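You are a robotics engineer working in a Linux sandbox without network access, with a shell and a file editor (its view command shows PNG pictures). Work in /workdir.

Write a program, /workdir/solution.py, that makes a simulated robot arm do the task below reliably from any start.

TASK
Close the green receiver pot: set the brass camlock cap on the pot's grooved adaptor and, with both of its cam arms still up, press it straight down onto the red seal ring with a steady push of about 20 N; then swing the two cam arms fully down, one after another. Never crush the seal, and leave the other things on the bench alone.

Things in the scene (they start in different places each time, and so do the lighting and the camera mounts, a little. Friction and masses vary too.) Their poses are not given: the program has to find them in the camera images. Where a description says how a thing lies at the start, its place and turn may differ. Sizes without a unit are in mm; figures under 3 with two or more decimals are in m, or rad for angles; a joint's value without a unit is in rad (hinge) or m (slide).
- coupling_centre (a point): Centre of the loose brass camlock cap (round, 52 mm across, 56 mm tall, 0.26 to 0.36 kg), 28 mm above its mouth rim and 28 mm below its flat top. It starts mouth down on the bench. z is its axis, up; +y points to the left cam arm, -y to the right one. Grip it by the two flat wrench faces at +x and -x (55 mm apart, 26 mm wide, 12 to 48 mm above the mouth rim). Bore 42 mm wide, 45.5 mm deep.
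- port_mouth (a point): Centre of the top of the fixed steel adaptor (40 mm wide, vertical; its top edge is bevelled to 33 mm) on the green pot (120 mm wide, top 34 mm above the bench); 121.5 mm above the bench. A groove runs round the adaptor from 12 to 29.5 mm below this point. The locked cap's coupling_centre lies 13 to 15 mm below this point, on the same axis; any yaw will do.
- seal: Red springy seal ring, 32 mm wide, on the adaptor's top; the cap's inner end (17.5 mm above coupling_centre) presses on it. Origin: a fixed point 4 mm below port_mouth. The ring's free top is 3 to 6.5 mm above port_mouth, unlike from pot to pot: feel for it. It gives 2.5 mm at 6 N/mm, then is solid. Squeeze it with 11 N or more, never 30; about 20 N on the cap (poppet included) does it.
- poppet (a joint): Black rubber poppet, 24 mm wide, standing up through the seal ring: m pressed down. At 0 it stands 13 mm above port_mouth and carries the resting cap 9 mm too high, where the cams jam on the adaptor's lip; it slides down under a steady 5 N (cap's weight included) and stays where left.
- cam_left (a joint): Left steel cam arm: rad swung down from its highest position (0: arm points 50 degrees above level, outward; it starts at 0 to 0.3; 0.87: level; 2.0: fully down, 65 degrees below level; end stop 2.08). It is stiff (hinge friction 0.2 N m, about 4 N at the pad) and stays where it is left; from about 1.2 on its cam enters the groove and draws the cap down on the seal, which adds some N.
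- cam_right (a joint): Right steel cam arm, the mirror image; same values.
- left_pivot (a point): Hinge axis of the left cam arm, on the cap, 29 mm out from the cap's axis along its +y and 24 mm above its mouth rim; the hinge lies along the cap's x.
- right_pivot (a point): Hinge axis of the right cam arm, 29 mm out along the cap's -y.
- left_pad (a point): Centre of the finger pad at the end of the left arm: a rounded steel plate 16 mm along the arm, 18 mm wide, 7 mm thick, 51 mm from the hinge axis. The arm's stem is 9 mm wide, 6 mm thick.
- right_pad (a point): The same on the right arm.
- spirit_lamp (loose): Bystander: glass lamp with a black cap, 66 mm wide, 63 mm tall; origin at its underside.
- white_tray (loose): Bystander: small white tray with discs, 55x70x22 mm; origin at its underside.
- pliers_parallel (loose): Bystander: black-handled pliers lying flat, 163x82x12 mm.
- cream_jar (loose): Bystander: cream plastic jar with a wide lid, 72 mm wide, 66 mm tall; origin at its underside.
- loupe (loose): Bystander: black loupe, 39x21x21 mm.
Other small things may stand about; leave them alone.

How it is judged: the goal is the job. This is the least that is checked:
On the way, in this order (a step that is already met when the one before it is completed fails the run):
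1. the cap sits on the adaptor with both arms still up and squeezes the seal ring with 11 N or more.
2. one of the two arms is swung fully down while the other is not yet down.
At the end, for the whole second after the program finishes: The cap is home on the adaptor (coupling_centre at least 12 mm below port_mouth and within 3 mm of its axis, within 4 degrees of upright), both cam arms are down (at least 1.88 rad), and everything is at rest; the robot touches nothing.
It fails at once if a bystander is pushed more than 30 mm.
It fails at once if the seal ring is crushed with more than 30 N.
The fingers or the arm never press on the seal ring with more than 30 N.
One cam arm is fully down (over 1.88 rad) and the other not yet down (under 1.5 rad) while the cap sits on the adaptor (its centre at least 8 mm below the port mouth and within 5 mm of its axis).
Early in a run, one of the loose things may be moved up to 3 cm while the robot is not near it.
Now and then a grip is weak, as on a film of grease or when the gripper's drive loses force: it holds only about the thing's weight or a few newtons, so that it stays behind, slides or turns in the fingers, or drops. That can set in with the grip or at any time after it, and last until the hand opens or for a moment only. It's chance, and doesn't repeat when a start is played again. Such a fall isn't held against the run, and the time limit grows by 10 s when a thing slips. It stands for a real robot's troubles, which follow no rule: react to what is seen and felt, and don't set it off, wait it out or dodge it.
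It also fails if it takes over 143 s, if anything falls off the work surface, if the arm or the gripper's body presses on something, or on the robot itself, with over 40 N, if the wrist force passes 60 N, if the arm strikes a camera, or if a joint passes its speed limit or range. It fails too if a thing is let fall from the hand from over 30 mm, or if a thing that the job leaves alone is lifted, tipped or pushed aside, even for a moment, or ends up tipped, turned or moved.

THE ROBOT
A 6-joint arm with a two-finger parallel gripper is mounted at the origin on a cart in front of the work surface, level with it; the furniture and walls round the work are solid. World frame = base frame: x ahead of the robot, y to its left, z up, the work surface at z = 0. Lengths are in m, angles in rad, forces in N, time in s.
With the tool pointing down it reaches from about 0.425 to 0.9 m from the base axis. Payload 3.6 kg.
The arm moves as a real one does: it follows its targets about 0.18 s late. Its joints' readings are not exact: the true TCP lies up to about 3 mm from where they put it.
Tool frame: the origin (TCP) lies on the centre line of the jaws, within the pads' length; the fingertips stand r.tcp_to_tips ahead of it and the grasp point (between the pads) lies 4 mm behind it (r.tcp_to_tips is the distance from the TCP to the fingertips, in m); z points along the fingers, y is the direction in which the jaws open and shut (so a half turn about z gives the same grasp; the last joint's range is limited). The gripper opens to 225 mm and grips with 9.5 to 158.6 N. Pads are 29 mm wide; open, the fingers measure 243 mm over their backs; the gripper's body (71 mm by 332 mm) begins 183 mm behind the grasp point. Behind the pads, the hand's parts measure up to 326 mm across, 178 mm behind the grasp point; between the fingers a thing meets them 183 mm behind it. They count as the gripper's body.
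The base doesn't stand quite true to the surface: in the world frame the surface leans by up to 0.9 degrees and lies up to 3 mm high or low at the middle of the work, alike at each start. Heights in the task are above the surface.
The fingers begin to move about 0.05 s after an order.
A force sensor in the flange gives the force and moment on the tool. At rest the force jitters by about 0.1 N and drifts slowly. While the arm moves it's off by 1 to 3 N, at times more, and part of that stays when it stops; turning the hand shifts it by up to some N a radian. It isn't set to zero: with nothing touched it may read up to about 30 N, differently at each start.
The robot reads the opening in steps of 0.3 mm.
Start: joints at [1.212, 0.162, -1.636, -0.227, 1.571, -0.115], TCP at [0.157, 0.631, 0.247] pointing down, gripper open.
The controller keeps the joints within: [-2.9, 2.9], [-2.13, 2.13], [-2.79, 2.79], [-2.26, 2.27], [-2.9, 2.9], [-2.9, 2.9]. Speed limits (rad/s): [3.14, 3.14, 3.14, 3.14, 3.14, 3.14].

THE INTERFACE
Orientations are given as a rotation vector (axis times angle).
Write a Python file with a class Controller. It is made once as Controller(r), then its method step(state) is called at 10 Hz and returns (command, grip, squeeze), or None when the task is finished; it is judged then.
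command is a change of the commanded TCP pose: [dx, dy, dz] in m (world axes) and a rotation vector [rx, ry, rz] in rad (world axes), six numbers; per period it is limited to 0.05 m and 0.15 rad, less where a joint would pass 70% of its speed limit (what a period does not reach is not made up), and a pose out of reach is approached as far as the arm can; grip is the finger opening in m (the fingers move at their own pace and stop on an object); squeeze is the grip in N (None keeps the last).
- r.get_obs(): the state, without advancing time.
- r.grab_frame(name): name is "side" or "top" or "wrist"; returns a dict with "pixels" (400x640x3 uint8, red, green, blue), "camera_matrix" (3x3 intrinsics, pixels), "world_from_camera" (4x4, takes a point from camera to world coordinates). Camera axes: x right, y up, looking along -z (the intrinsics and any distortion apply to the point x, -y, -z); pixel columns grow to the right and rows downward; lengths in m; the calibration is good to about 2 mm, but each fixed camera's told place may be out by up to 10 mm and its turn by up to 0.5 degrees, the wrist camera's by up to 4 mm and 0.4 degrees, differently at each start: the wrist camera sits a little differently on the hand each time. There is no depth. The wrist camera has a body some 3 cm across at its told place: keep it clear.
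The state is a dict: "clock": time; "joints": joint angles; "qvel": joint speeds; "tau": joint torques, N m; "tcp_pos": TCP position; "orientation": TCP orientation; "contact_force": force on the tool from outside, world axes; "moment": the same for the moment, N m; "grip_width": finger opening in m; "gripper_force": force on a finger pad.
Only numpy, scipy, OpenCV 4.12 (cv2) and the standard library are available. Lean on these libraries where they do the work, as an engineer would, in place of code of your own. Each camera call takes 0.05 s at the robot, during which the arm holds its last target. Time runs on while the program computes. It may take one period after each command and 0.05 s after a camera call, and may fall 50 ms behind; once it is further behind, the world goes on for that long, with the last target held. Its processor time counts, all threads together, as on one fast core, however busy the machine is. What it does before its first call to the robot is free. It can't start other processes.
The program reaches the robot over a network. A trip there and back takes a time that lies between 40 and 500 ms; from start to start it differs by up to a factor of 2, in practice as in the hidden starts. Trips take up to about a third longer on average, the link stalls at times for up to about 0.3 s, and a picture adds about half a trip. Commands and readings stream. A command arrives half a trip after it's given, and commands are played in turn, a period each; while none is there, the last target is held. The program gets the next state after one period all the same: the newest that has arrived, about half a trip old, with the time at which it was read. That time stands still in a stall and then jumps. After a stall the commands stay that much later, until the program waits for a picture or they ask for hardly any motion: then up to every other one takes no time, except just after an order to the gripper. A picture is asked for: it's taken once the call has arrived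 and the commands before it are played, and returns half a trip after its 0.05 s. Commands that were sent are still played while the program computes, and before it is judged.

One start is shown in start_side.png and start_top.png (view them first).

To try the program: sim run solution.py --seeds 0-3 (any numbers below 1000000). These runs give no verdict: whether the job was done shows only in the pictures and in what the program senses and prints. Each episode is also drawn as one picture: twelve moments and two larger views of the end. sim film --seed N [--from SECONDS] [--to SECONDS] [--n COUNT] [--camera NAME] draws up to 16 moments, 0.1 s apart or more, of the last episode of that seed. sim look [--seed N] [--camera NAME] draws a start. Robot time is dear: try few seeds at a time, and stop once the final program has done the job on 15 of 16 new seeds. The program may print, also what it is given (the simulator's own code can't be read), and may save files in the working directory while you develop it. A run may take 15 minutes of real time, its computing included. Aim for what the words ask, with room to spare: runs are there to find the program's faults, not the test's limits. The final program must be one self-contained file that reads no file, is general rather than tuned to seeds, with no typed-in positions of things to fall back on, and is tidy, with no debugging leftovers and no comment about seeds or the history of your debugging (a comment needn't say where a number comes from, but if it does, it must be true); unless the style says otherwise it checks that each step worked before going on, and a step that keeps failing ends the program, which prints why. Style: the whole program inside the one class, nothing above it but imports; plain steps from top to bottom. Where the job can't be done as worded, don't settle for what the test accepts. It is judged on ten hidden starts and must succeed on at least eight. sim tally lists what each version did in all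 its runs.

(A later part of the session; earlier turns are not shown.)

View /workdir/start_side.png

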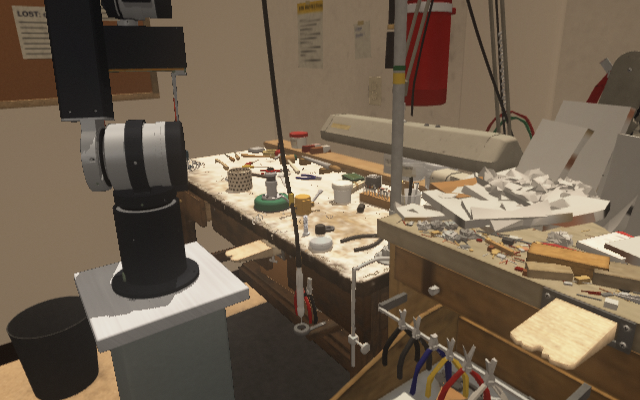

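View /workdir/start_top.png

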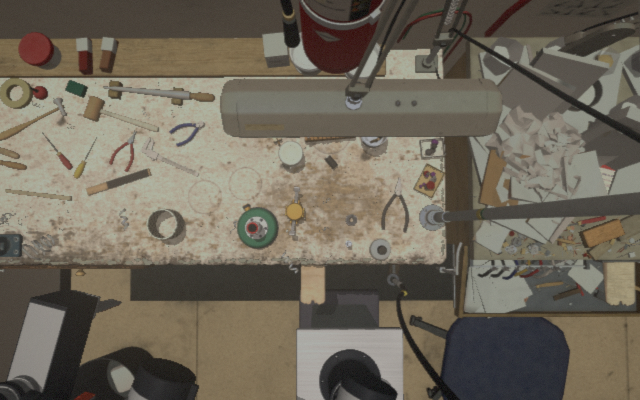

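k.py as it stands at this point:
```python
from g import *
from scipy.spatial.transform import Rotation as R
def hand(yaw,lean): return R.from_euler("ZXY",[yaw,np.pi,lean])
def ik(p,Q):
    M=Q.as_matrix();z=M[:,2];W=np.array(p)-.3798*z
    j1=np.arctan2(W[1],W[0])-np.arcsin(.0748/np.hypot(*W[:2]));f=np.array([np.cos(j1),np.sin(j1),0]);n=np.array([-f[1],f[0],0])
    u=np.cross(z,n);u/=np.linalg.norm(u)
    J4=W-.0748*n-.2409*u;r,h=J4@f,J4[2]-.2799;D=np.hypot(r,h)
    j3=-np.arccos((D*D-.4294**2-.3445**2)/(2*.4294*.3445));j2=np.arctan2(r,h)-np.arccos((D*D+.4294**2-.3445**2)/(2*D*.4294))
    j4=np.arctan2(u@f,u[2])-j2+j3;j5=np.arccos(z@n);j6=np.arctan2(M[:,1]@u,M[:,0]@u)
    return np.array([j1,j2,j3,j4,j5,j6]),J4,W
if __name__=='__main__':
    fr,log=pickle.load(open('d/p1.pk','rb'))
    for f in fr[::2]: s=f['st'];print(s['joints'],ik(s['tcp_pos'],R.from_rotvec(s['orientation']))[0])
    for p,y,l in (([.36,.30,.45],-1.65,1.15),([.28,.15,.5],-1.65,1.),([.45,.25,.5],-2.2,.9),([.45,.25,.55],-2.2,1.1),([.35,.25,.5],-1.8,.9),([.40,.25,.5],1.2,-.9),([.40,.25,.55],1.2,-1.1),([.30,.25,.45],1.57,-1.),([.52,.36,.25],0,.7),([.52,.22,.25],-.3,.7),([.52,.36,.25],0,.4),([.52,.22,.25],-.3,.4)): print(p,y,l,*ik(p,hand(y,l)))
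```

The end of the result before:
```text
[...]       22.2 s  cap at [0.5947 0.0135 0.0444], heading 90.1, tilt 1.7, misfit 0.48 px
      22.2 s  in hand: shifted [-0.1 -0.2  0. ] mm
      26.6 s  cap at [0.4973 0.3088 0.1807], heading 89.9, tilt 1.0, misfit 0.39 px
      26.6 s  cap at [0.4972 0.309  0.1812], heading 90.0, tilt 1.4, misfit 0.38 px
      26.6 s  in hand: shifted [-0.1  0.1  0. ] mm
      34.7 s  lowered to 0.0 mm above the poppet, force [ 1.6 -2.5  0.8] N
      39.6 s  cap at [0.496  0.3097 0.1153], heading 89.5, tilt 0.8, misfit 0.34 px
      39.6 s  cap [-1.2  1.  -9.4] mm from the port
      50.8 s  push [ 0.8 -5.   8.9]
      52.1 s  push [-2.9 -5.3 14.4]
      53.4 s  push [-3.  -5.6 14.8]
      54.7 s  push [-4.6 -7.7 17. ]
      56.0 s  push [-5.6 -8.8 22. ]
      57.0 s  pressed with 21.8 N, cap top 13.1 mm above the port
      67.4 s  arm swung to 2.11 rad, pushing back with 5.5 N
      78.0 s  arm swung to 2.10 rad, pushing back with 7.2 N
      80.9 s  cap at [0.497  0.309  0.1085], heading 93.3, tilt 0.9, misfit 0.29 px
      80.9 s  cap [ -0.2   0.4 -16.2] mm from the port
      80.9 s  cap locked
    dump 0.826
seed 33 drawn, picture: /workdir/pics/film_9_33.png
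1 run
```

```bash
cd /workdir; cat > pl2.py <<'E'
import sys,pickle,numpy as np
from k import *
np.set_printoptions(precision=2,suppress=True,linewidth=200)
fr,log,said=pickle.load(open(f'd/run_{sys.argv[1]}.pk','rb'));t0,t1=map(float,sys.argv[2:4]);k=int(sys.argv[4]) if len(sys.argv)>4 else 1
L=[l for l in log if t0<=l[0]['clock']<=t1][::k];q0=L[0][0]['joints'];T0=L[0][0]['tau'];p0=L[0][0]['tcp_pos']
for st,p,z,n,o in L: print(f"{st['clock']:.2f} {p[2]*1000:.2f} {st['tcp_pos'][2]*1000:.2f}",(st['tcp_pos']-p0)[:2]*1000,(st['contact_force']-z).round(1),'dq',(st['joints']-q0)[1:4]*1000,'tau',(st['tau']-T0)[1:4])
E
python3 pl2.py 3.007 45 48 2;  python3 pl2.py 3.007 53.5 63.5; echo; python3 pl2.py 0.826 48 57.5
```

```text
45.05 200.00 200.51 [0. 0.] [0.1 0.3 2.6] dq [0. 0. 0.] tau [0. 0. 0.]
45.27 200.00 200.51 [-0.   -0.01] [0.1 0.3 2.8] dq [0.01 0.01 0.03] tau [-0.    0.01  0.01]
45.48 198.63 200.53 [ 0.02 -0.01] [0.2 0.2 2.4] dq [-0.    0.01 -0.03] tau [-0.01  0.01  0.01]
45.67 189.65 200.52 [ 0.01 -0.02] [0.5 0.3 2.6] dq [0.   0.03 0.03] tau [-0.01  0.01 -0.01]
45.88 176.73 200.54 [ 0.06 -0.02] [0.3 0.4 2.5] dq [ 0.04  0.06 -0.05] tau [-0.01  0.01  0.01]
46.02 165.13 200.51 [0.01 0.  ] [0.3 0.2 2.8] dq [ 0.03  0.01 -0.03] tau [-0.01  0.02  0.  ]
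46.26 160.09 200.54 [0.01 0.02] [0.5 0.1 2.5] dq [-0.01  0.04 -0.01] tau [ 21.76 -22.46 -13.23]
46.47 160.09 196.66 [1.99 0.91] [0.3 0.2 3.4] dq [  4.19 -14.09 -25.56] tau [ 48.27 -35.02 -13.46]
46.67 160.09 182.36 [0.64 0.27] [1.  0.1 3. ] dq [ 19.4  -42.83 -64.47] tau [ 46.31 -34.65 -13.63]
46.87 160.09 169.33 [0.13 0.06] [0.6 0.3 2.3] dq [  35.17  -69.82 -105.16] tau [ 44.91 -34.37 -13.36]
47.05 160.09 162.44 [-0.03 -0.01] [ 0.1 -0.3  3. ] dq [  44.05  -84.38 -128.14] tau [ 44.01 -34.01 -12.95]
47.12 160.09 161.49 [-0.  0.] [0.5 0.2 2.8] dq [  45.34  -86.51 -131.68] tau [ 44.38 -34.27 -12.92]
47.38 160.09 160.71 [0.07 0.04] [0.2 0.4 3.2] dq [  46.41  -88.39 -134.93] tau [ 45.11 -34.75 -12.88]
47.65 160.09 160.62 [0.06 0.03] [0.4 0.4 3.3] dq [  46.53  -88.52 -135.13] tau [ 45.13 -34.77 -12.89]
47.85 159.59 160.58 [0.03 0.02] [-0.  -0.3 -0.1] dq [  46.58  -88.53 -135.08] tau [ 45.13 -34.77 -12.87]
53.57 149.65 151.64 [0. 0.] [-0.1  0.7  1.5] dq [0. 0. 0.] tau [0. 0. 0.]
53.67 149.54 151.53 [-0.02  0.02] [-0.2  0.6  1.5] dq [ 0.14 -0.27 -0.41] tau [ 0.04 -0.04  0.  ]
53.77 149.38 151.37 [-0.05  0.01] [-0.2  0.9  1.7] dq [ 0.37 -0.54 -0.82] tau [-0.04 -0.02  0.03]
53.88 149.33 151.32 [-0.02  0.01] [-0.2  0.9  1.6] dq [ 0.46 -0.68 -1.11] tau [ 0.06 -0.1   0.01]
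53.96 149.23 151.21 [-0.01  0.04] [-0.3  1.   1.5] dq [ 0.63 -0.9  -1.55] tau [ 0.09 -0.13  0.02]
54.06 149.02 151.01 [-0.01  0.02] [-0.3  0.9  1.7] dq [ 0.93 -1.31 -2.24] tau [ 0.07 -0.15  0.03]
54.12 148.88 150.87 [-0.03  0.01] [-0.2  0.8  1.6] dq [ 1.1  -1.59 -2.65] tau [ 0.05 -0.16  0.05]
54.22 148.61 150.59 [-0.04  0.01] [-0.3  0.7  1.4] dq [ 1.51 -2.12 -3.54] tau [ 0.09 -0.22  0.04]
54.37 148.26 150.25 [-0.04  0.  ] [-0.1  0.9  1.6] dq [ 2.   -2.87 -4.79] tau [-0.03 -0.2   0.11]
54.47 148.10 150.09 [-0.06  0.03] [-0.1  1.   1.6] dq [ 2.24 -3.2  -5.37] tau [ 0.01 -0.25  0.1 ]
54.55 147.95 149.94 [-0.08 -0.01] [0.1 0.9 1.5] dq [ 2.41 -3.48 -5.73] tau [-0.05 -0.23  0.13]
54.65 147.93 149.92 [-0.04  0.  ] [0.2 1.1 1.7] dq [ 2.47 -3.59 -6.04] tau [-0.01 -0.27  0.12]
54.78 147.81 149.80 [-0.01 -0.  ] [-0.2  1.1  1.6] dq [ 2.68 -3.82 -6.48] tau [ 0.05 -0.32  0.13]
54.88 147.69 149.68 [-0.    0.03] [0.1 1.3 1.9] dq [ 2.91 -4.08 -7.01] tau [ 0.02 -0.31  0.14]
54.98 147.53 149.52 [-0.03 -0.  ] [-0.   1.3  1.7] dq [ 3.08 -4.44 -7.51] tau [ 0.06 -0.37  0.14]
55.08 147.29 149.28 [-0.04 -0.  ] [-0.1  1.5  1.7] dq [ 3.44 -4.86 -8.22] tau [ 0.08 -0.41  0.13]
55.17 147.03 149.01 [-0.03  0.02] [-0.3  1.3  1.8] dq [ 3.86 -5.42 -9.24] tau [-0.01 -0.4   0.18]
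55.27 146.78 148.77 [-0.04  0.01] [-0.3  1.1  1.8] dq [  4.2   -5.92 -10.07] tau [-0.04 -0.42  0.2 ]
55.38 146.57 148.56 [-0.05  0.01] [0.2 1.2 1.9] dq [  4.53  -6.28 -10.68] tau [-0.09 -0.42  0.22]
55.48 146.48 148.47 [-0.04  0.03] [-0.2  1.1  1.9] dq [  4.67  -6.53 -11.14] tau [ 0.03 -0.51  0.2 ]
55.59 146.31 148.29 [-0.03  0.03] [0.  1.2 1.8] dq [  4.94  -6.9  -11.81] tau [-0.01 -0.5   0.23]
55.69 146.12 148.11 [-0.02 -0.02] [-0.1  1.4  1.7] dq [  5.2   -7.25 -12.38] tau [ 0.03 -0.54  0.23]
55.78 145.99 147.97 [-0.03  0.  ] [-0.1  1.1  1.6] dq [  5.39  -7.58 -12.92] tau [ 0.03 -0.56  0.22]
55.83 145.86 147.85 [-0.05  0.01] [0.1 1.3 1.6] dq [  5.57  -7.79 -13.26] tau [ 0.03 -0.58  0.24]
55.99 145.55 147.53 [-0.01  0.03] [-1.1  1.3  3.1] dq [  6.09  -8.51 -14.62] tau [ 0.63 -0.87  0.25]
56.09 145.38 147.37 [-0.    0.07] [-1.6  1.1  4.2] dq [  6.36  -8.91 -15.39] tau [ 0.98 -1.02  0.26]
56.15 145.30 147.28 [0.03 0.06] [-2.1  1.   4.7] dq [  6.52  -9.08 -15.75] tau [ 1.18 -1.12  0.27]
56.25 145.30 147.15 [0.01 0.05] [-2.4  0.8  5.3] dq [  6.68  -9.36 -16.18] tau [ 1.45 -1.25  0.26]
56.37 145.30 147.00 [0.01 0.06] [-3.2  0.6  6.2] dq [  6.88  -9.72 -16.78] tau [ 1.73 -1.33  0.21]
56.47 145.30 146.91 [0.04 0.08] [-3.7  0.7  6.8] dq [  7.06  -9.97 -17.3 ] tau [ 1.98 -1.41  0.18]
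56.57 145.30 146.76 [0.03 0.09] [-4.   0.5  7.6] dq [  7.26 -10.28 -17.81] tau [ 2.23 -1.48  0.16]
56.67 145.30 146.65 [0.06 0.09] [-4.2  0.3  8.2] dq [  7.48 -10.53 -18.35] tau [ 2.58 -1.61  0.1 ]
56.71 145.30 146.58 [0.06 0.09] [-4.7  0.   8.7] dq [  7.55 -10.73 -18.66] tau [ 2.7  -1.65  0.09]
56.81 145.30 146.38 [0.06 0.09] [-5.6 -0.4  9.7] dq [  7.86 -11.14 -19.37] tau [ 3.01 -1.77  0.09]
56.91 145.30 146.29 [0.1  0.11] [-6.2 -0.4 10.4] dq [  8.03 -11.42 -19.97] tau [ 3.25 -1.81  0.05]
57.02 145.30 146.20 [0.09 0.12] [-6.2 -0.4 10.9] dq [  8.16 -11.62 -20.32] tau [ 3.43 -1.85  0.03]
57.19 145.30 146.18 [0.13 0.13] [-4.2 -0.7  9.5] dq [  8.21 -11.72 -20.57] tau [ 3.24 -1.9   0.43]
57.29 145.30 146.19 [0.23 0.09] [-3.8 -0.1  8.7] dq [  8.28 -11.74 -20.81] tau [ 2.71 -1.92  0.48]
57.36 145.30 146.20 [0.24 0.1 ] [-3.9 -0.1  9. ] dq [  8.31 -11.7  -20.82] tau [ 2.82 -1.93  0.48]
57.46 143.71 146.19 [0.22 0.1 ] [-3.7  0.   9.1] dq [  8.3  -11.72 -20.8 ] tau [ 2.85 -1.94  0.49]
57.56 143.71 146.16 [0.22 0.08] [-3.8  0.2  8.9] dq [  8.34 -11.74 -20.8 ] tau [ 2.84 -1.94  0.48]
57.66 143.71 146.20 [0.23 0.09] [-3.8  0.1  8.9] dq [  8.27 -11.74 -20.81] tau [ 2.84 -1.94  0.48]
57.79 143.71 146.17 [0.22 0.07] [-3.8 -0.   9.1] dq [  8.32 -11.74 -20.78] tau [ 2.84 -1.93  0.48]
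57.89 143.71 146.15 [0.19 0.11] [-3.8 -0.   8.9] dq [  8.34 -11.75 -20.79] tau [ 2.85 -1.93  0.49]
57.95 143.71 146.20 [0.23 0.12] [-4.  -0.1  9. ] dq [  8.31 -11.7  -20.82] tau [ 2.84 -1.94  0.48]
58.05 143.71 146.19 [0.22 0.11] [-3.9 -0.1  9.1] dq [  8.3  -11.72 -20.81] tau [ 2.84 -1.93  0.49]
58.18 143.71 146.20 [0.32 0.1 ] [-3.4 -1.6  9.9] dq [  8.33 -11.85 -21.22] tau [ 5.5  -3.3   0.25]
58.28 143.71 145.63 [0.5  0.17] [-5.9 -1.6 13.9] dq [  9.42 -13.26 -24.23] tau [ 4.66 -3.36  0.8 ]
58.36 143.71 145.45 [0.66 0.25] [-5.7 -2.1 14.9] dq [  9.9  -13.78 -25.63] tau [ 5.23 -3.85  1.03]
58.46 143.71 145.36 [0.78 0.26] [-5.9 -1.8 15.3] dq [ 10.16 -14.09 -26.49] tau [ 5.53 -4.09  1.12]
58.53 143.71 145.30 [0.78 0.23] [-6.  -1.8 15.4] dq [ 10.21 -14.23 -26.67] tau [ 5.63 -4.12  1.1 ]
58.59 143.71 145.32 [0.84 0.24] [-5.9 -2.  15.8] dq [ 10.26 -14.22 -26.82] tau [ 5.67 -4.13  1.09]
58.69 143.44 145.30 [0.8  0.25] [-6.  -2.2 15.6] dq [ 10.25 -14.27 -26.81] tau [ 5.68 -4.14  1.09]
58.88 143.44 145.32 [0.82 0.27] [-5.9 -1.9 15.5] dq [ 10.23 -14.27 -26.88] tau [ 5.71 -4.14  1.08]
58.94 143.44 145.31 [0.81 0.26] [-6.1 -1.9 15.8] dq [ 10.24 -14.28 -26.86] tau [ 5.71 -4.14  1.08]
59.08 143.44 145.30 [0.82 0.27] [-6.1 -2.2 15.7] dq [ 10.3  -14.24 -26.84] tau [ 5.71 -4.13  1.08]
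59.16 143.44 145.29 [0.81 0.24] [-6.2 -1.8 15.8] dq [ 10.25 -14.29 -26.84] tau [ 5.7  -4.14  1.08]
59.26 143.44 145.30 [0.8  0.27] [-6.  -2.  15.6] dq [ 10.25 -14.3  -26.88] tau [ 5.7  -4.14  1.08]
59.37 143.44 145.30 [0.81 0.27] [-6.2 -2.1 15.7] dq [ 10.27 -14.26 -26.86] tau [ 5.7  -4.14  1.07]
59.47 143.44 145.30 [0.81 0.24] [-6.1 -1.9 15.6] dq [ 10.23 -14.3  -26.86] tau [ 6.39 -4.51  0.85]
59.58 143.44 145.30 [0.82 0.24] [-6.  -2.1 15.8] dq [ 10.25 -14.27 -26.85] tau [ 7.98 -5.54  0.02]
59.68 143.44 145.31 [0.82 0.25] [-6.8 -2.3 15.2] dq [ 10.24 -14.3  -26.91] tau [ 8.28 -5.83  0.31]
59.75 143.44 145.50 [1.15 0.27] [-2.8 -1.  10.3] dq [ 10.25 -14.29 -27.71] tau [ 8.33 -5.9   1.24]
59.81 143.44 145.48 [1.14 0.28] [-3.1 -0.6  9.8] dq [ 10.29 -14.29 -27.72] tau [ 8.36 -5.94  1.01]
59.91 143.44 145.51 [1.17 0.3 ] [-3.1 -0.5 10. ] dq [ 10.27 -14.29 -27.79] tau [ 8.37 -5.97  0.98]
60.01 142.02 145.47 [1.13 0.26] [-3.1 -0.7  9.9] dq [ 10.28 -14.33 -27.72] tau [ 8.38 -5.96  0.97]
60.11 142.02 145.48 [1.14 0.28] [-3.2 -0.5  9.8] dq [ 10.29 -14.32 -27.74] tau [ 8.38 -5.96  0.97]
60.24 142.02 145.51 [1.15 0.3 ] [-3.1 -0.5 10. ] dq [ 10.27 -14.27 -27.73] tau [ 8.37 -5.97  0.96]
60.34 142.02 145.50 [1.16 0.29] [-3.1 -0.5 10. ] dq [ 10.29 -14.28 -27.77] tau [ 8.37 -5.96  0.96]
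60.39 142.02 145.48 [1.18 0.26] [-3.2 -0.8  9.9] dq [ 10.32 -14.3  -27.79] tau [ 8.37 -5.97  0.96]
60.49 142.02 145.49 [1.15 0.28] [-3.2 -0.6 10. ] dq [ 10.28 -14.3  -27.75] tau [ 8.37 -5.97  0.96]
60.67 142.02 145.50 [1.15 0.29] [-3.3 -0.8 10.1] dq [ 10.25 -14.3  -27.73] tau [ 8.38 -5.97  0.96]
60.77 142.02 145.31 [1.12 0.27] [-2.4 -0.4 12.8] dq [ 10.5  -14.69 -28.33] tau [ 4.79 -4.88  1.87]
60.87 142.02 145.19 [1.48 0.42] [-16.1  -7.6  35. ] dq [ 11.08 -15.44 -30.67] tau [12.81 -7.6   1.36]
60.97 142.02 145.15 [1.56 0.46] [-23.  -10.8  44.7] dq [ 11.09 -15.94 -31.67] tau [15.71 -8.25  0.57]
61.06 142.02 145.11 [1.58 0.47] [-25.5 -11.6  47.7] dq [ 11.14 -16.18 -32.08] tau [16.15 -8.46  0.34]
61.16 142.02 145.14 [1.61 0.47] [-26.7 -12.3  49.2] dq [ 11.08 -16.24 -32.21] tau [16.29 -8.59  0.21]
61.18 142.02 145.12 [1.59 0.48] [-26.7 -12.2  49.3] dq [ 11.09 -16.25 -32.22] tau [16.3  -8.61  0.2 ]
61.28 142.02 145.16 [1.61 0.49] [-27.  -12.3  50. ] dq [ 11.03 -16.26 -32.26] tau [16.33 -8.64  0.18]
61.48 142.02 145.12 [1.59 0.5 ] [-27.1 -12.4  50.2] dq [ 11.11 -16.29 -32.31] tau [16.34 -8.64  0.15]
61.58 142.02 145.13 [1.61 0.47] [-27.2 -12.5  50.1] dq [ 11.08 -16.28 -32.3 ] tau [16.35 -8.64  0.16]
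61.67 142.02 145.14 [1.63 0.48] [-27.  -12.4  50.2] dq [ 11.11 -16.26 -32.31] tau [16.35 -8.64  0.15]
61.77 142.02 145.15 [1.61 0.49] [-27.2 -12.5  50.3] dq [ 11.07 -16.27 -32.3 ] tau [16.34 -8.63  0.15]
61.88 142.02 145.14 [1.6 0.5] [-27.1 -12.3  50.3] dq [ 11.06 -16.28 -32.29] tau [16.33 -8.64  0.15]
61.98 142.02 145.11 [1.59 0.49] [-27.2 -12.5  50. ] dq [ 11.1  -16.31 -32.32] tau [16.35 -8.63  0.15]
62.06 142.02 145.15 [1.62 0.48] [-27.3 -12.3  50.1] dq [ 11.05 -16.29 -32.32] tau [16.35 -8.64  0.15]
62.16 142.02 145.11 [1.58 0.47] [-27.1 -12.5  50.1] dq [ 11.06 -16.33 -32.28] tau [16.34 -8.65  0.16]
62.29 142.02 145.14 [1.62 0.48] [-27.3 -12.4  50.2] dq [ 11.08 -16.26 -32.29] tau [16.35 -8.65  0.15]
62.38 143.05 145.11 [1.59 0.46] [-27.2 -12.5  50.3] dq [ 11.07 -16.34 -32.31] tau [16.34 -8.65  0.16]
62.45 145.81 145.12 [1.59 0.48] [-27.2 -12.4  50.1] dq [ 11.06 -16.32 -32.3 ] tau [16.34 -8.64  0.15]
62.55 149.80 145.10 [1.58 0.48] [-27.  -12.3  50. ] dq [ 11.1  -16.32 -32.3 ] tau [16.35 -8.65  0.15]
62.58 154.53 145.14 [1.62 0.49] [-27.2 -12.4  50. ] dq [ 11.08 -16.27 -32.31] tau [16.34 -8.65  0.16]
62.67 159.51 145.09 [1.57 0.47] [-27.2 -12.5  50.2] dq [ 11.11 -16.34 -32.29] tau [16.34 -8.64  0.15]
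62.77 164.25 145.14 [1.61 0.49] [-27.2 -12.4  50.2] dq [ 11.06 -16.28 -32.29] tau [16.34 -8.64  0.15]
62.98 168.24 145.12 [1.6  0.49] [-27.2 -12.5  50.2] dq [ 11.1  -16.28 -32.3 ] tau [13.74 -7.25  1.04]
63.08 170.99 145.13 [1.61 0.48] [-27.2 -12.6  50.2] dq [ 11.1  -16.29 -32.33] tau [ 2.73 -0.86  5.52]
63.17 172.02 145.16 [1.63 0.46] [-26.4 -12.   50.7] dq [ 11.03 -16.26 -32.25] tau [-17.78  12.15  14.81]
63.27 172.33 145.25 [1.28 0.31] [ 4.6  2.6 20. ] dq [ 11.08 -14.21 -28.22] tau [-45.6   18.79  20.17]
63.38 173.09 145.76 [-0.63 -0.73] [6.5 4.4 5.6] dq [  8.51  -9.57 -14.72] tau [-51.63  26.07  17.1 ]
63.43 174.08 146.88 [-1.45 -1.15] [3.  1.2 1.5] dq [ 6.03 -5.94 -6.08] tau [-53.87  30.85  15.18]

48.05 149.83 151.91 [0. 0.] [1.  0.2 2.9] dq [0. 0. 0.] tau [0. 0. 0.]
48.12 149.67 151.75 [-0.01  0.  ] [0.8 0.2 3.2] dq [ 0.2  -0.34 -0.55] tau [-0.01 -0.02 -0.  ]
48.23 149.45 151.53 [0.01 0.  ] [ 0.9 -0.1  2.9] dq [ 0.51 -0.73 -1.27] tau [ 0.1  -0.11  0.  ]
48.35 149.11 151.20 [-0.02  0.02] [1.1 0.3 3. ] dq [ 0.9  -1.42 -2.35] tau [ 0.04 -0.1   0.02]
48.44 148.84 150.92 [-0.02  0.01] [1.1 0.2 3. ] dq [ 1.28 -1.88 -3.14] tau [ 0.03 -0.13  0.03]
48.54 148.61 150.69 [ 0.01 -0.01] [1.  0.2 3. ] dq [ 1.6  -2.34 -3.98] tau [ 0.03 -0.13  0.03]
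48.63 148.38 150.47 [-0. -0.] [1.  0.1 2.9] dq [ 1.87 -2.75 -4.64] tau [-0.   -0.14  0.05]
48.69 148.27 150.35 [-0.01 -0.  ] [ 1.1 -0.   3. ] dq [ 2.02 -2.96 -5.  ] tau [-0.   -0.16  0.05]
48.77 148.10 150.18 [-0.01 -0.02] [1.2 0.  3.2] dq [ 2.25 -3.26 -5.5 ] tau [ 0.06 -0.2   0.03]
48.91 147.71 149.80 [-0.03 -0.02] [ 1.  -0.   3.2] dq [ 2.73 -3.98 -6.66] tau [ 0.05 -0.24  0.06]
49.04 147.35 149.43 [-0.01 -0.02] [1.  0.  3.1] dq [ 3.25 -4.61 -7.81] tau [ 0.01 -0.25  0.06]
49.11 147.19 149.28 [-0.03 -0.02] [ 1.4 -0.1  3.3] dq [ 3.42 -4.96 -8.35] tau [ 0.02 -0.26  0.07]
49.21 147.01 149.09 [-0.   -0.01] [ 1.  -0.2  3.3] dq [ 3.69 -5.33 -9.05] tau [-0.04 -0.24  0.09]
49.31 146.78 148.87 [-0.01 -0.01] [ 1.4 -0.3  3.5] dq [ 4.01 -5.68 -9.64] tau [ 0.05 -0.33  0.11]
49.42 146.63 148.71 [0.03 0.  ] [ 1.4 -0.8  4.2] dq [  4.24  -6.05 -10.4 ] tau [ 0.48 -0.68  0.22]
49.48 146.53 148.61 [ 0.1 -0. ] [ 1.3 -1.2  4.3] dq [  4.41  -6.32 -11.01] tau [ 0.68 -0.86  0.32]
49.62 146.53 148.32 [0.19 0.03] [ 1.7 -2.3  5.9] dq [  4.89  -6.97 -12.39] tau [ 1.2  -1.33  0.57]
49.70 146.53 148.18 [0.25 0.04] [ 1.8 -3.   6.2] dq [  5.12  -7.3  -13.1 ] tau [ 1.53 -1.5   0.59]
49.80 146.53 148.02 [0.27 0.06] [ 1.4 -3.5  7. ] dq [  5.38  -7.61 -13.73] tau [ 1.89 -1.63  0.57]
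49.93 146.53 147.82 [0.32 0.05] [ 1.5 -4.1  7.9] dq [  5.65  -8.07 -14.61] tau [ 2.23 -1.78  0.59]
50.03 146.53 147.70 [0.33 0.06] [ 1.2 -4.6  8.1] dq [  5.83  -8.35 -15.11] tau [ 2.46 -1.88  0.62]
50.15 146.53 147.61 [0.36 0.04] [ 1.  -4.8  8.7] dq [  5.96  -8.54 -15.48] tau [ 2.65 -1.91  0.61]
50.20 146.53 147.58 [0.37 0.04] [ 0.8 -5.1  8.9] dq [  6.01  -8.59 -15.6 ] tau [ 2.74 -1.92  0.58]
50.30 146.53 147.58 [0.37 0.05] [ 0.9 -5.2  9. ] dq [  5.99  -8.64 -15.66] tau [ 2.75 -1.94  0.59]
50.43 146.53 147.57 [0.35 0.08] [ 0.8 -5.1  9. ] dq [  6.01  -8.65 -15.69] tau [ 2.79 -1.95  0.58]
50.50 146.53 147.56 [0.35 0.07] [ 0.9 -5.2  8.9] dq [  6.03  -8.65 -15.69] tau [ 2.79 -1.94  0.58]
50.64 146.53 147.58 [0.38 0.04] [ 0.9 -5.1  8.9] dq [  6.    -8.65 -15.7 ] tau [ 2.77 -1.94  0.58]
50.72 146.53 147.58 [0.37 0.06] [ 0.8 -5.2  8.9] dq [  5.99  -8.66 -15.72] tau [ 2.79 -1.95  0.58]
50.84 144.91 147.58 [0.38 0.06] [ 0.8 -5.   8.9] dq [  6.01  -8.65 -15.74] tau [ 2.78 -1.94  0.58]
50.93 144.91 147.57 [0.35 0.06] [ 0.7 -5.1  9. ] dq [  5.99  -8.67 -15.69] tau [ 2.78 -1.95  0.58]
51.02 144.91 147.54 [0.35 0.04] [ 0.9 -5.   8.9] dq [  6.04  -8.69 -15.71] tau [ 2.78 -1.95  0.59]
51.13 144.91 147.57 [0.36 0.05] [ 0.9 -5.3  8.9] dq [  6.    -8.67 -15.72] tau [ 2.78 -1.94  0.58]
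51.21 144.91 147.54 [0.35 0.04] [ 0.9 -5.1  8.8] dq [  6.04  -8.67 -15.68] tau [ 3.07 -2.1   0.49]
51.33 144.91 147.25 [0.48 0.06] [-0.1 -5.2 10.8] dq [  6.49  -9.42 -17.27] tau [ 3.54 -2.34  0.59]
51.42 144.91 146.68 [0.63 0.02] [-1.9 -4.8 12.9] dq [  7.36 -10.6  -19.56] tau [ 4.37 -2.79  0.76]
51.55 144.91 146.46 [0.68 0.02] [-2.5 -5.  13.8] dq [  7.69 -11.1  -20.55] tau [ 5.06 -3.01  0.72]
51.65 144.91 146.40 [0.68 0.05] [-2.6 -5.  14.1] dq [  7.77 -11.26 -20.85] tau [ 5.23 -3.05  0.69]
51.75 144.91 146.40 [0.69 0.05] [-2.6 -4.9 14.5] dq [  7.77 -11.28 -20.9 ] tau [ 5.26 -3.08  0.69]
51.83 144.91 146.39 [0.68 0.06] [-3.  -5.  14.5] dq [  7.78 -11.29 -20.91] tau [ 5.28 -3.08  0.68]
51.92 144.91 146.40 [0.7  0.07] [-2.5 -5.1 14.2] dq [  7.8  -11.27 -20.95] tau [ 5.28 -3.08  0.68]
52.05 144.91 146.39 [0.69 0.04] [-2.8 -5.2 14.4] dq [  7.78 -11.31 -20.94] tau [ 5.28 -3.08  0.69]
52.15 144.39 146.41 [0.7  0.06] [-2.9 -5.3 14.4] dq [  7.76 -11.29 -20.96] tau [ 5.28 -3.07  0.69]
52.25 144.39 146.38 [0.7  0.02] [-2.6 -5.1 14.4] dq [  7.77 -11.33 -20.98] tau [ 5.28 -3.07  0.69]
52.30 144.39 146.38 [0.66 0.07] [-2.9 -5.2 14.3] dq [  7.77 -11.33 -20.95] tau [ 5.28 -3.07  0.68]
52.40 144.39 146.38 [0.69 0.03] [-2.5 -5.3 14.3] dq [  7.8  -11.3  -20.94] tau [ 5.28 -3.07  0.68]
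52.53 144.39 146.39 [0.71 0.03] [-2.9 -5.3 14.3] dq [  7.79 -11.31 -20.98] tau [ 5.29 -3.08  0.67]
52.65 144.39 146.40 [0.69 0.06] [-2.9 -5.3 14.2] dq [  7.75 -11.32 -20.96] tau [ 7.81 -4.53 -0.29]
52.70 144.39 146.38 [0.73 0.07] [-1.8 -4.7 13. ] dq [  7.82 -11.38 -21.18] tau [ 8.9  -3.38  0.15]
52.70 144.39 146.38 [0.73 0.07] [-1.8 -4.7 13. ] dq [  7.82 -11.38 -21.18] tau [ 8.9  -3.38  0.15]
52.87 144.39 146.30 [0.78 0.07] [-2.8 -5.4 14.7] dq [  7.78 -12.13 -22.4 ] tau [ 9.75 -3.15  0.72]
53.04 144.39 146.28 [0.77 0.1 ] [-3.  -5.4 14.8] dq [  7.8  -12.24 -22.59] tau [ 9.84 -3.16  0.67]
53.15 144.39 146.29 [0.79 0.06] [-2.9 -5.5 15. ] dq [  7.76 -12.25 -22.57] tau [ 9.84 -3.15  0.67]
53.23 144.39 146.29 [0.77 0.1 ] [-2.8 -5.6 14.8] dq [  7.76 -12.25 -22.59] tau [ 9.85 -3.16  0.67]
53.33 144.39 146.28 [0.79 0.09] [-3.1 -5.6 14.8] dq [  7.8  -12.23 -22.61] tau [ 9.85 -3.17  0.67]
53.44 143.95 146.32 [0.83 0.08] [-3.  -5.6 14.8] dq [  7.78 -12.19 -22.61] tau [ 9.85 -3.17  0.67]
53.54 143.95 146.30 [0.79 0.07] [-2.9 -5.7 14.8] dq [  7.75 -12.25 -22.61] tau [ 9.86 -3.17  0.67]
53.62 143.95 146.30 [0.79 0.1 ] [-3.  -5.6 14.8] dq [  7.79 -12.22 -22.6 ] tau [ 9.85 -3.17  0.67]
53.75 143.95 146.30 [0.79 0.09] [-2.8 -5.5 14.9] dq [  7.77 -12.25 -22.62] tau [ 9.85 -3.17  0.67]
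53.85 143.95 146.31 [0.77 0.11] [-3.1 -5.6 14.6] dq [  7.74 -12.25 -22.59] tau [10.14 -3.32  0.58]
53.92 143.95 146.19 [0.8  0.08] [-2.7 -5.4 15.5] dq [  7.99 -12.24 -22.7 ] tau [ 6.55 -4.41  0.55]
53.99 143.95 146.04 [0.94 0.12] [-3.5 -6.4 16.2] dq [  8.48 -12.25 -23.25] tau [ 5.8  -5.19  0.57]
54.12 143.95 145.94 [1.03 0.17] [-4.4 -7.4 16.8] dq [  8.81 -12.23 -23.62] tau [ 6.27 -5.7   0.38]
54.25 143.95 145.96 [1.08 0.19] [-4.7 -7.5 17.2] dq [  8.85 -12.2  -23.73] tau [ 6.41 -5.84  0.27]
54.30 143.95 145.90 [1.06 0.18] [-4.7 -7.5 17.3] dq [  8.93 -12.22 -23.72] tau [ 6.43 -5.84  0.25]
54.39 143.95 145.91 [1.03 0.2 ] [-4.5 -7.7 17.1] dq [  8.89 -12.24 -23.72] tau [ 6.31 -5.87  0.26]
54.49 143.95 145.89 [1.04 0.16] [-4.5 -7.5 17.1] dq [  8.92 -12.28 -23.75] tau [ 6.36 -5.87  0.27]
54.63 143.95 145.91 [1.05 0.16] [-4.5 -7.5 17.1] dq [  8.89 -12.25 -23.74] tau [ 6.35 -5.88  0.25]
54.73 143.75 145.89 [1.04 0.19] [-4.6 -7.7 17. ] dq [  8.93 -12.27 -23.75] tau [ 6.36 -5.88  0.26]
54.83 143.75 145.89 [1.05 0.16] [-4.5 -7.7 17. ] dq [  8.92 -12.26 -23.73] tau [ 6.35 -5.87  0.25]
54.95 143.75 145.92 [1.05 0.18] [-4.6 -7.5 17.2] dq [  8.88 -12.24 -23.72] tau [ 6.36 -5.88  0.26]
55.05 143.75 145.90 [1.04 0.16] [-4.5 -7.7 17.1] dq [  8.89 -12.26 -23.72] tau [ 6.36 -5.88  0.25]
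55.15 143.75 145.93 [1.07 0.18] [-4.5 -7.5 17.2] dq [  8.9  -12.21 -23.73] tau [ 6.49 -5.96  0.22]
55.25 143.75 145.86 [1.05 0.16] [-4.3 -7.7 18.7] dq [  8.88 -12.57 -24.19] tau [ 7.59 -4.11  1.12]
55.35 143.75 145.82 [1.07 0.18] [-5.3 -8.4 21.6] dq [  8.9  -12.85 -24.69] tau [ 8.   -4.65  0.96]
55.43 143.75 145.81 [1.08 0.2 ] [-5.6 -8.4 22. ] dq [  8.92 -12.89 -24.8 ] tau [ 8.09 -4.73  0.92]
55.53 143.75 145.83 [1.06 0.2 ] [-5.3 -8.6 21.7] dq [  8.85 -12.91 -24.77] tau [ 8.12 -4.69  0.95]
55.64 143.75 145.81 [1.06 0.2 ] [-5.4 -8.6 21.9] dq [  8.88 -12.97 -24.86] tau [ 8.13 -4.72  0.93]
55.75 143.75 145.83 [1.09 0.18] [-5.5 -8.7 21.9] dq [  8.87 -12.93 -24.81] tau [ 8.12 -4.71  0.93]
55.83 143.75 145.81 [1.07 0.18] [-5.7 -8.6 21.8] dq [  8.88 -12.97 -24.86] tau [ 8.13 -4.72  0.93]
55.95 143.75 145.79 [1.08 0.16] [-5.7 -8.7 21.7] dq [  8.91 -12.94 -24.82] tau [ 8.13 -4.71  0.93]
56.04 143.75 145.81 [1.09 0.15] [-5.6 -8.8 22. ] dq [  8.89 -12.95 -24.83] tau [ 8.13 -4.72  0.92]
56.14 143.75 145.79 [1.06 0.16] [-5.6 -8.6 21.7] dq [  8.89 -12.96 -24.8 ] tau [ 8.13 -4.72  0.93]
56.23 143.75 145.80 [1.06 0.19] [-5.4 -8.4 21.7] dq [  8.89 -12.95 -24.81] tau [ 8.12 -4.72  0.92]
56.34 143.75 145.80 [1.1  0.16] [-5.5 -8.5 21.9] dq [  8.93 -12.92 -24.83] tau [ 8.13 -4.72  0.93]
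56.42 143.75 145.82 [1.09 0.19] [-5.5 -8.8 21.9] dq [  8.89 -12.92 -24.84] tau [ 8.13 -4.73  0.94]
56.52 143.75 145.78 [1.06 0.17] [-5.7 -8.5 21.8] dq [  8.91 -12.97 -24.83] tau [ 8.12 -4.71  0.93]
56.62 143.75 145.83 [1.1  0.17] [-5.5 -8.7 21.6] dq [  8.87 -12.93 -24.84] tau [ 8.13 -4.72  0.93]
56.66 143.75 145.81 [1.08 0.18] [-5.7 -8.7 21.9] dq [  8.9  -12.93 -24.83] tau [ 8.13 -4.72  0.93]
56.76 143.75 145.79 [1.08 0.17] [-5.5 -8.5 21.9] dq [  8.92 -12.94 -24.83] tau [ 8.13 -4.73  0.92]
56.86 143.75 145.82 [1.08 0.19] [-5.8 -8.7 21.7] dq [  8.88 -12.93 -24.82] tau [ 8.12 -4.71  0.92]
57.03 144.78 145.81 [1.08 0.19] [-5.7 -8.6 21.8] dq [  8.89 -12.94 -24.84] tau [ 8.13 -4.72  0.93]
57.12 147.53 145.83 [1.1  0.18] [-5.6 -8.5 21.7] dq [  8.89 -12.91 -24.84] tau [ 8.13 -4.72  0.91]
57.24 151.52 145.80 [1.07 0.19] [-5.6 -8.4 21.7] dq [  8.9  -12.95 -24.84] tau [ 8.14 -4.73  0.91]
57.35 156.26 145.84 [1.11 0.19] [-5.6 -8.7 21.8] dq [  8.88 -12.9  -24.85] tau [ 8.13 -4.72  0.93]
57.43 161.24 145.81 [1.08 0.19] [-5.6 -8.5 21.9] dq [  8.9  -12.94 -24.84] tau [ 8.13 -4.72  0.92]
```

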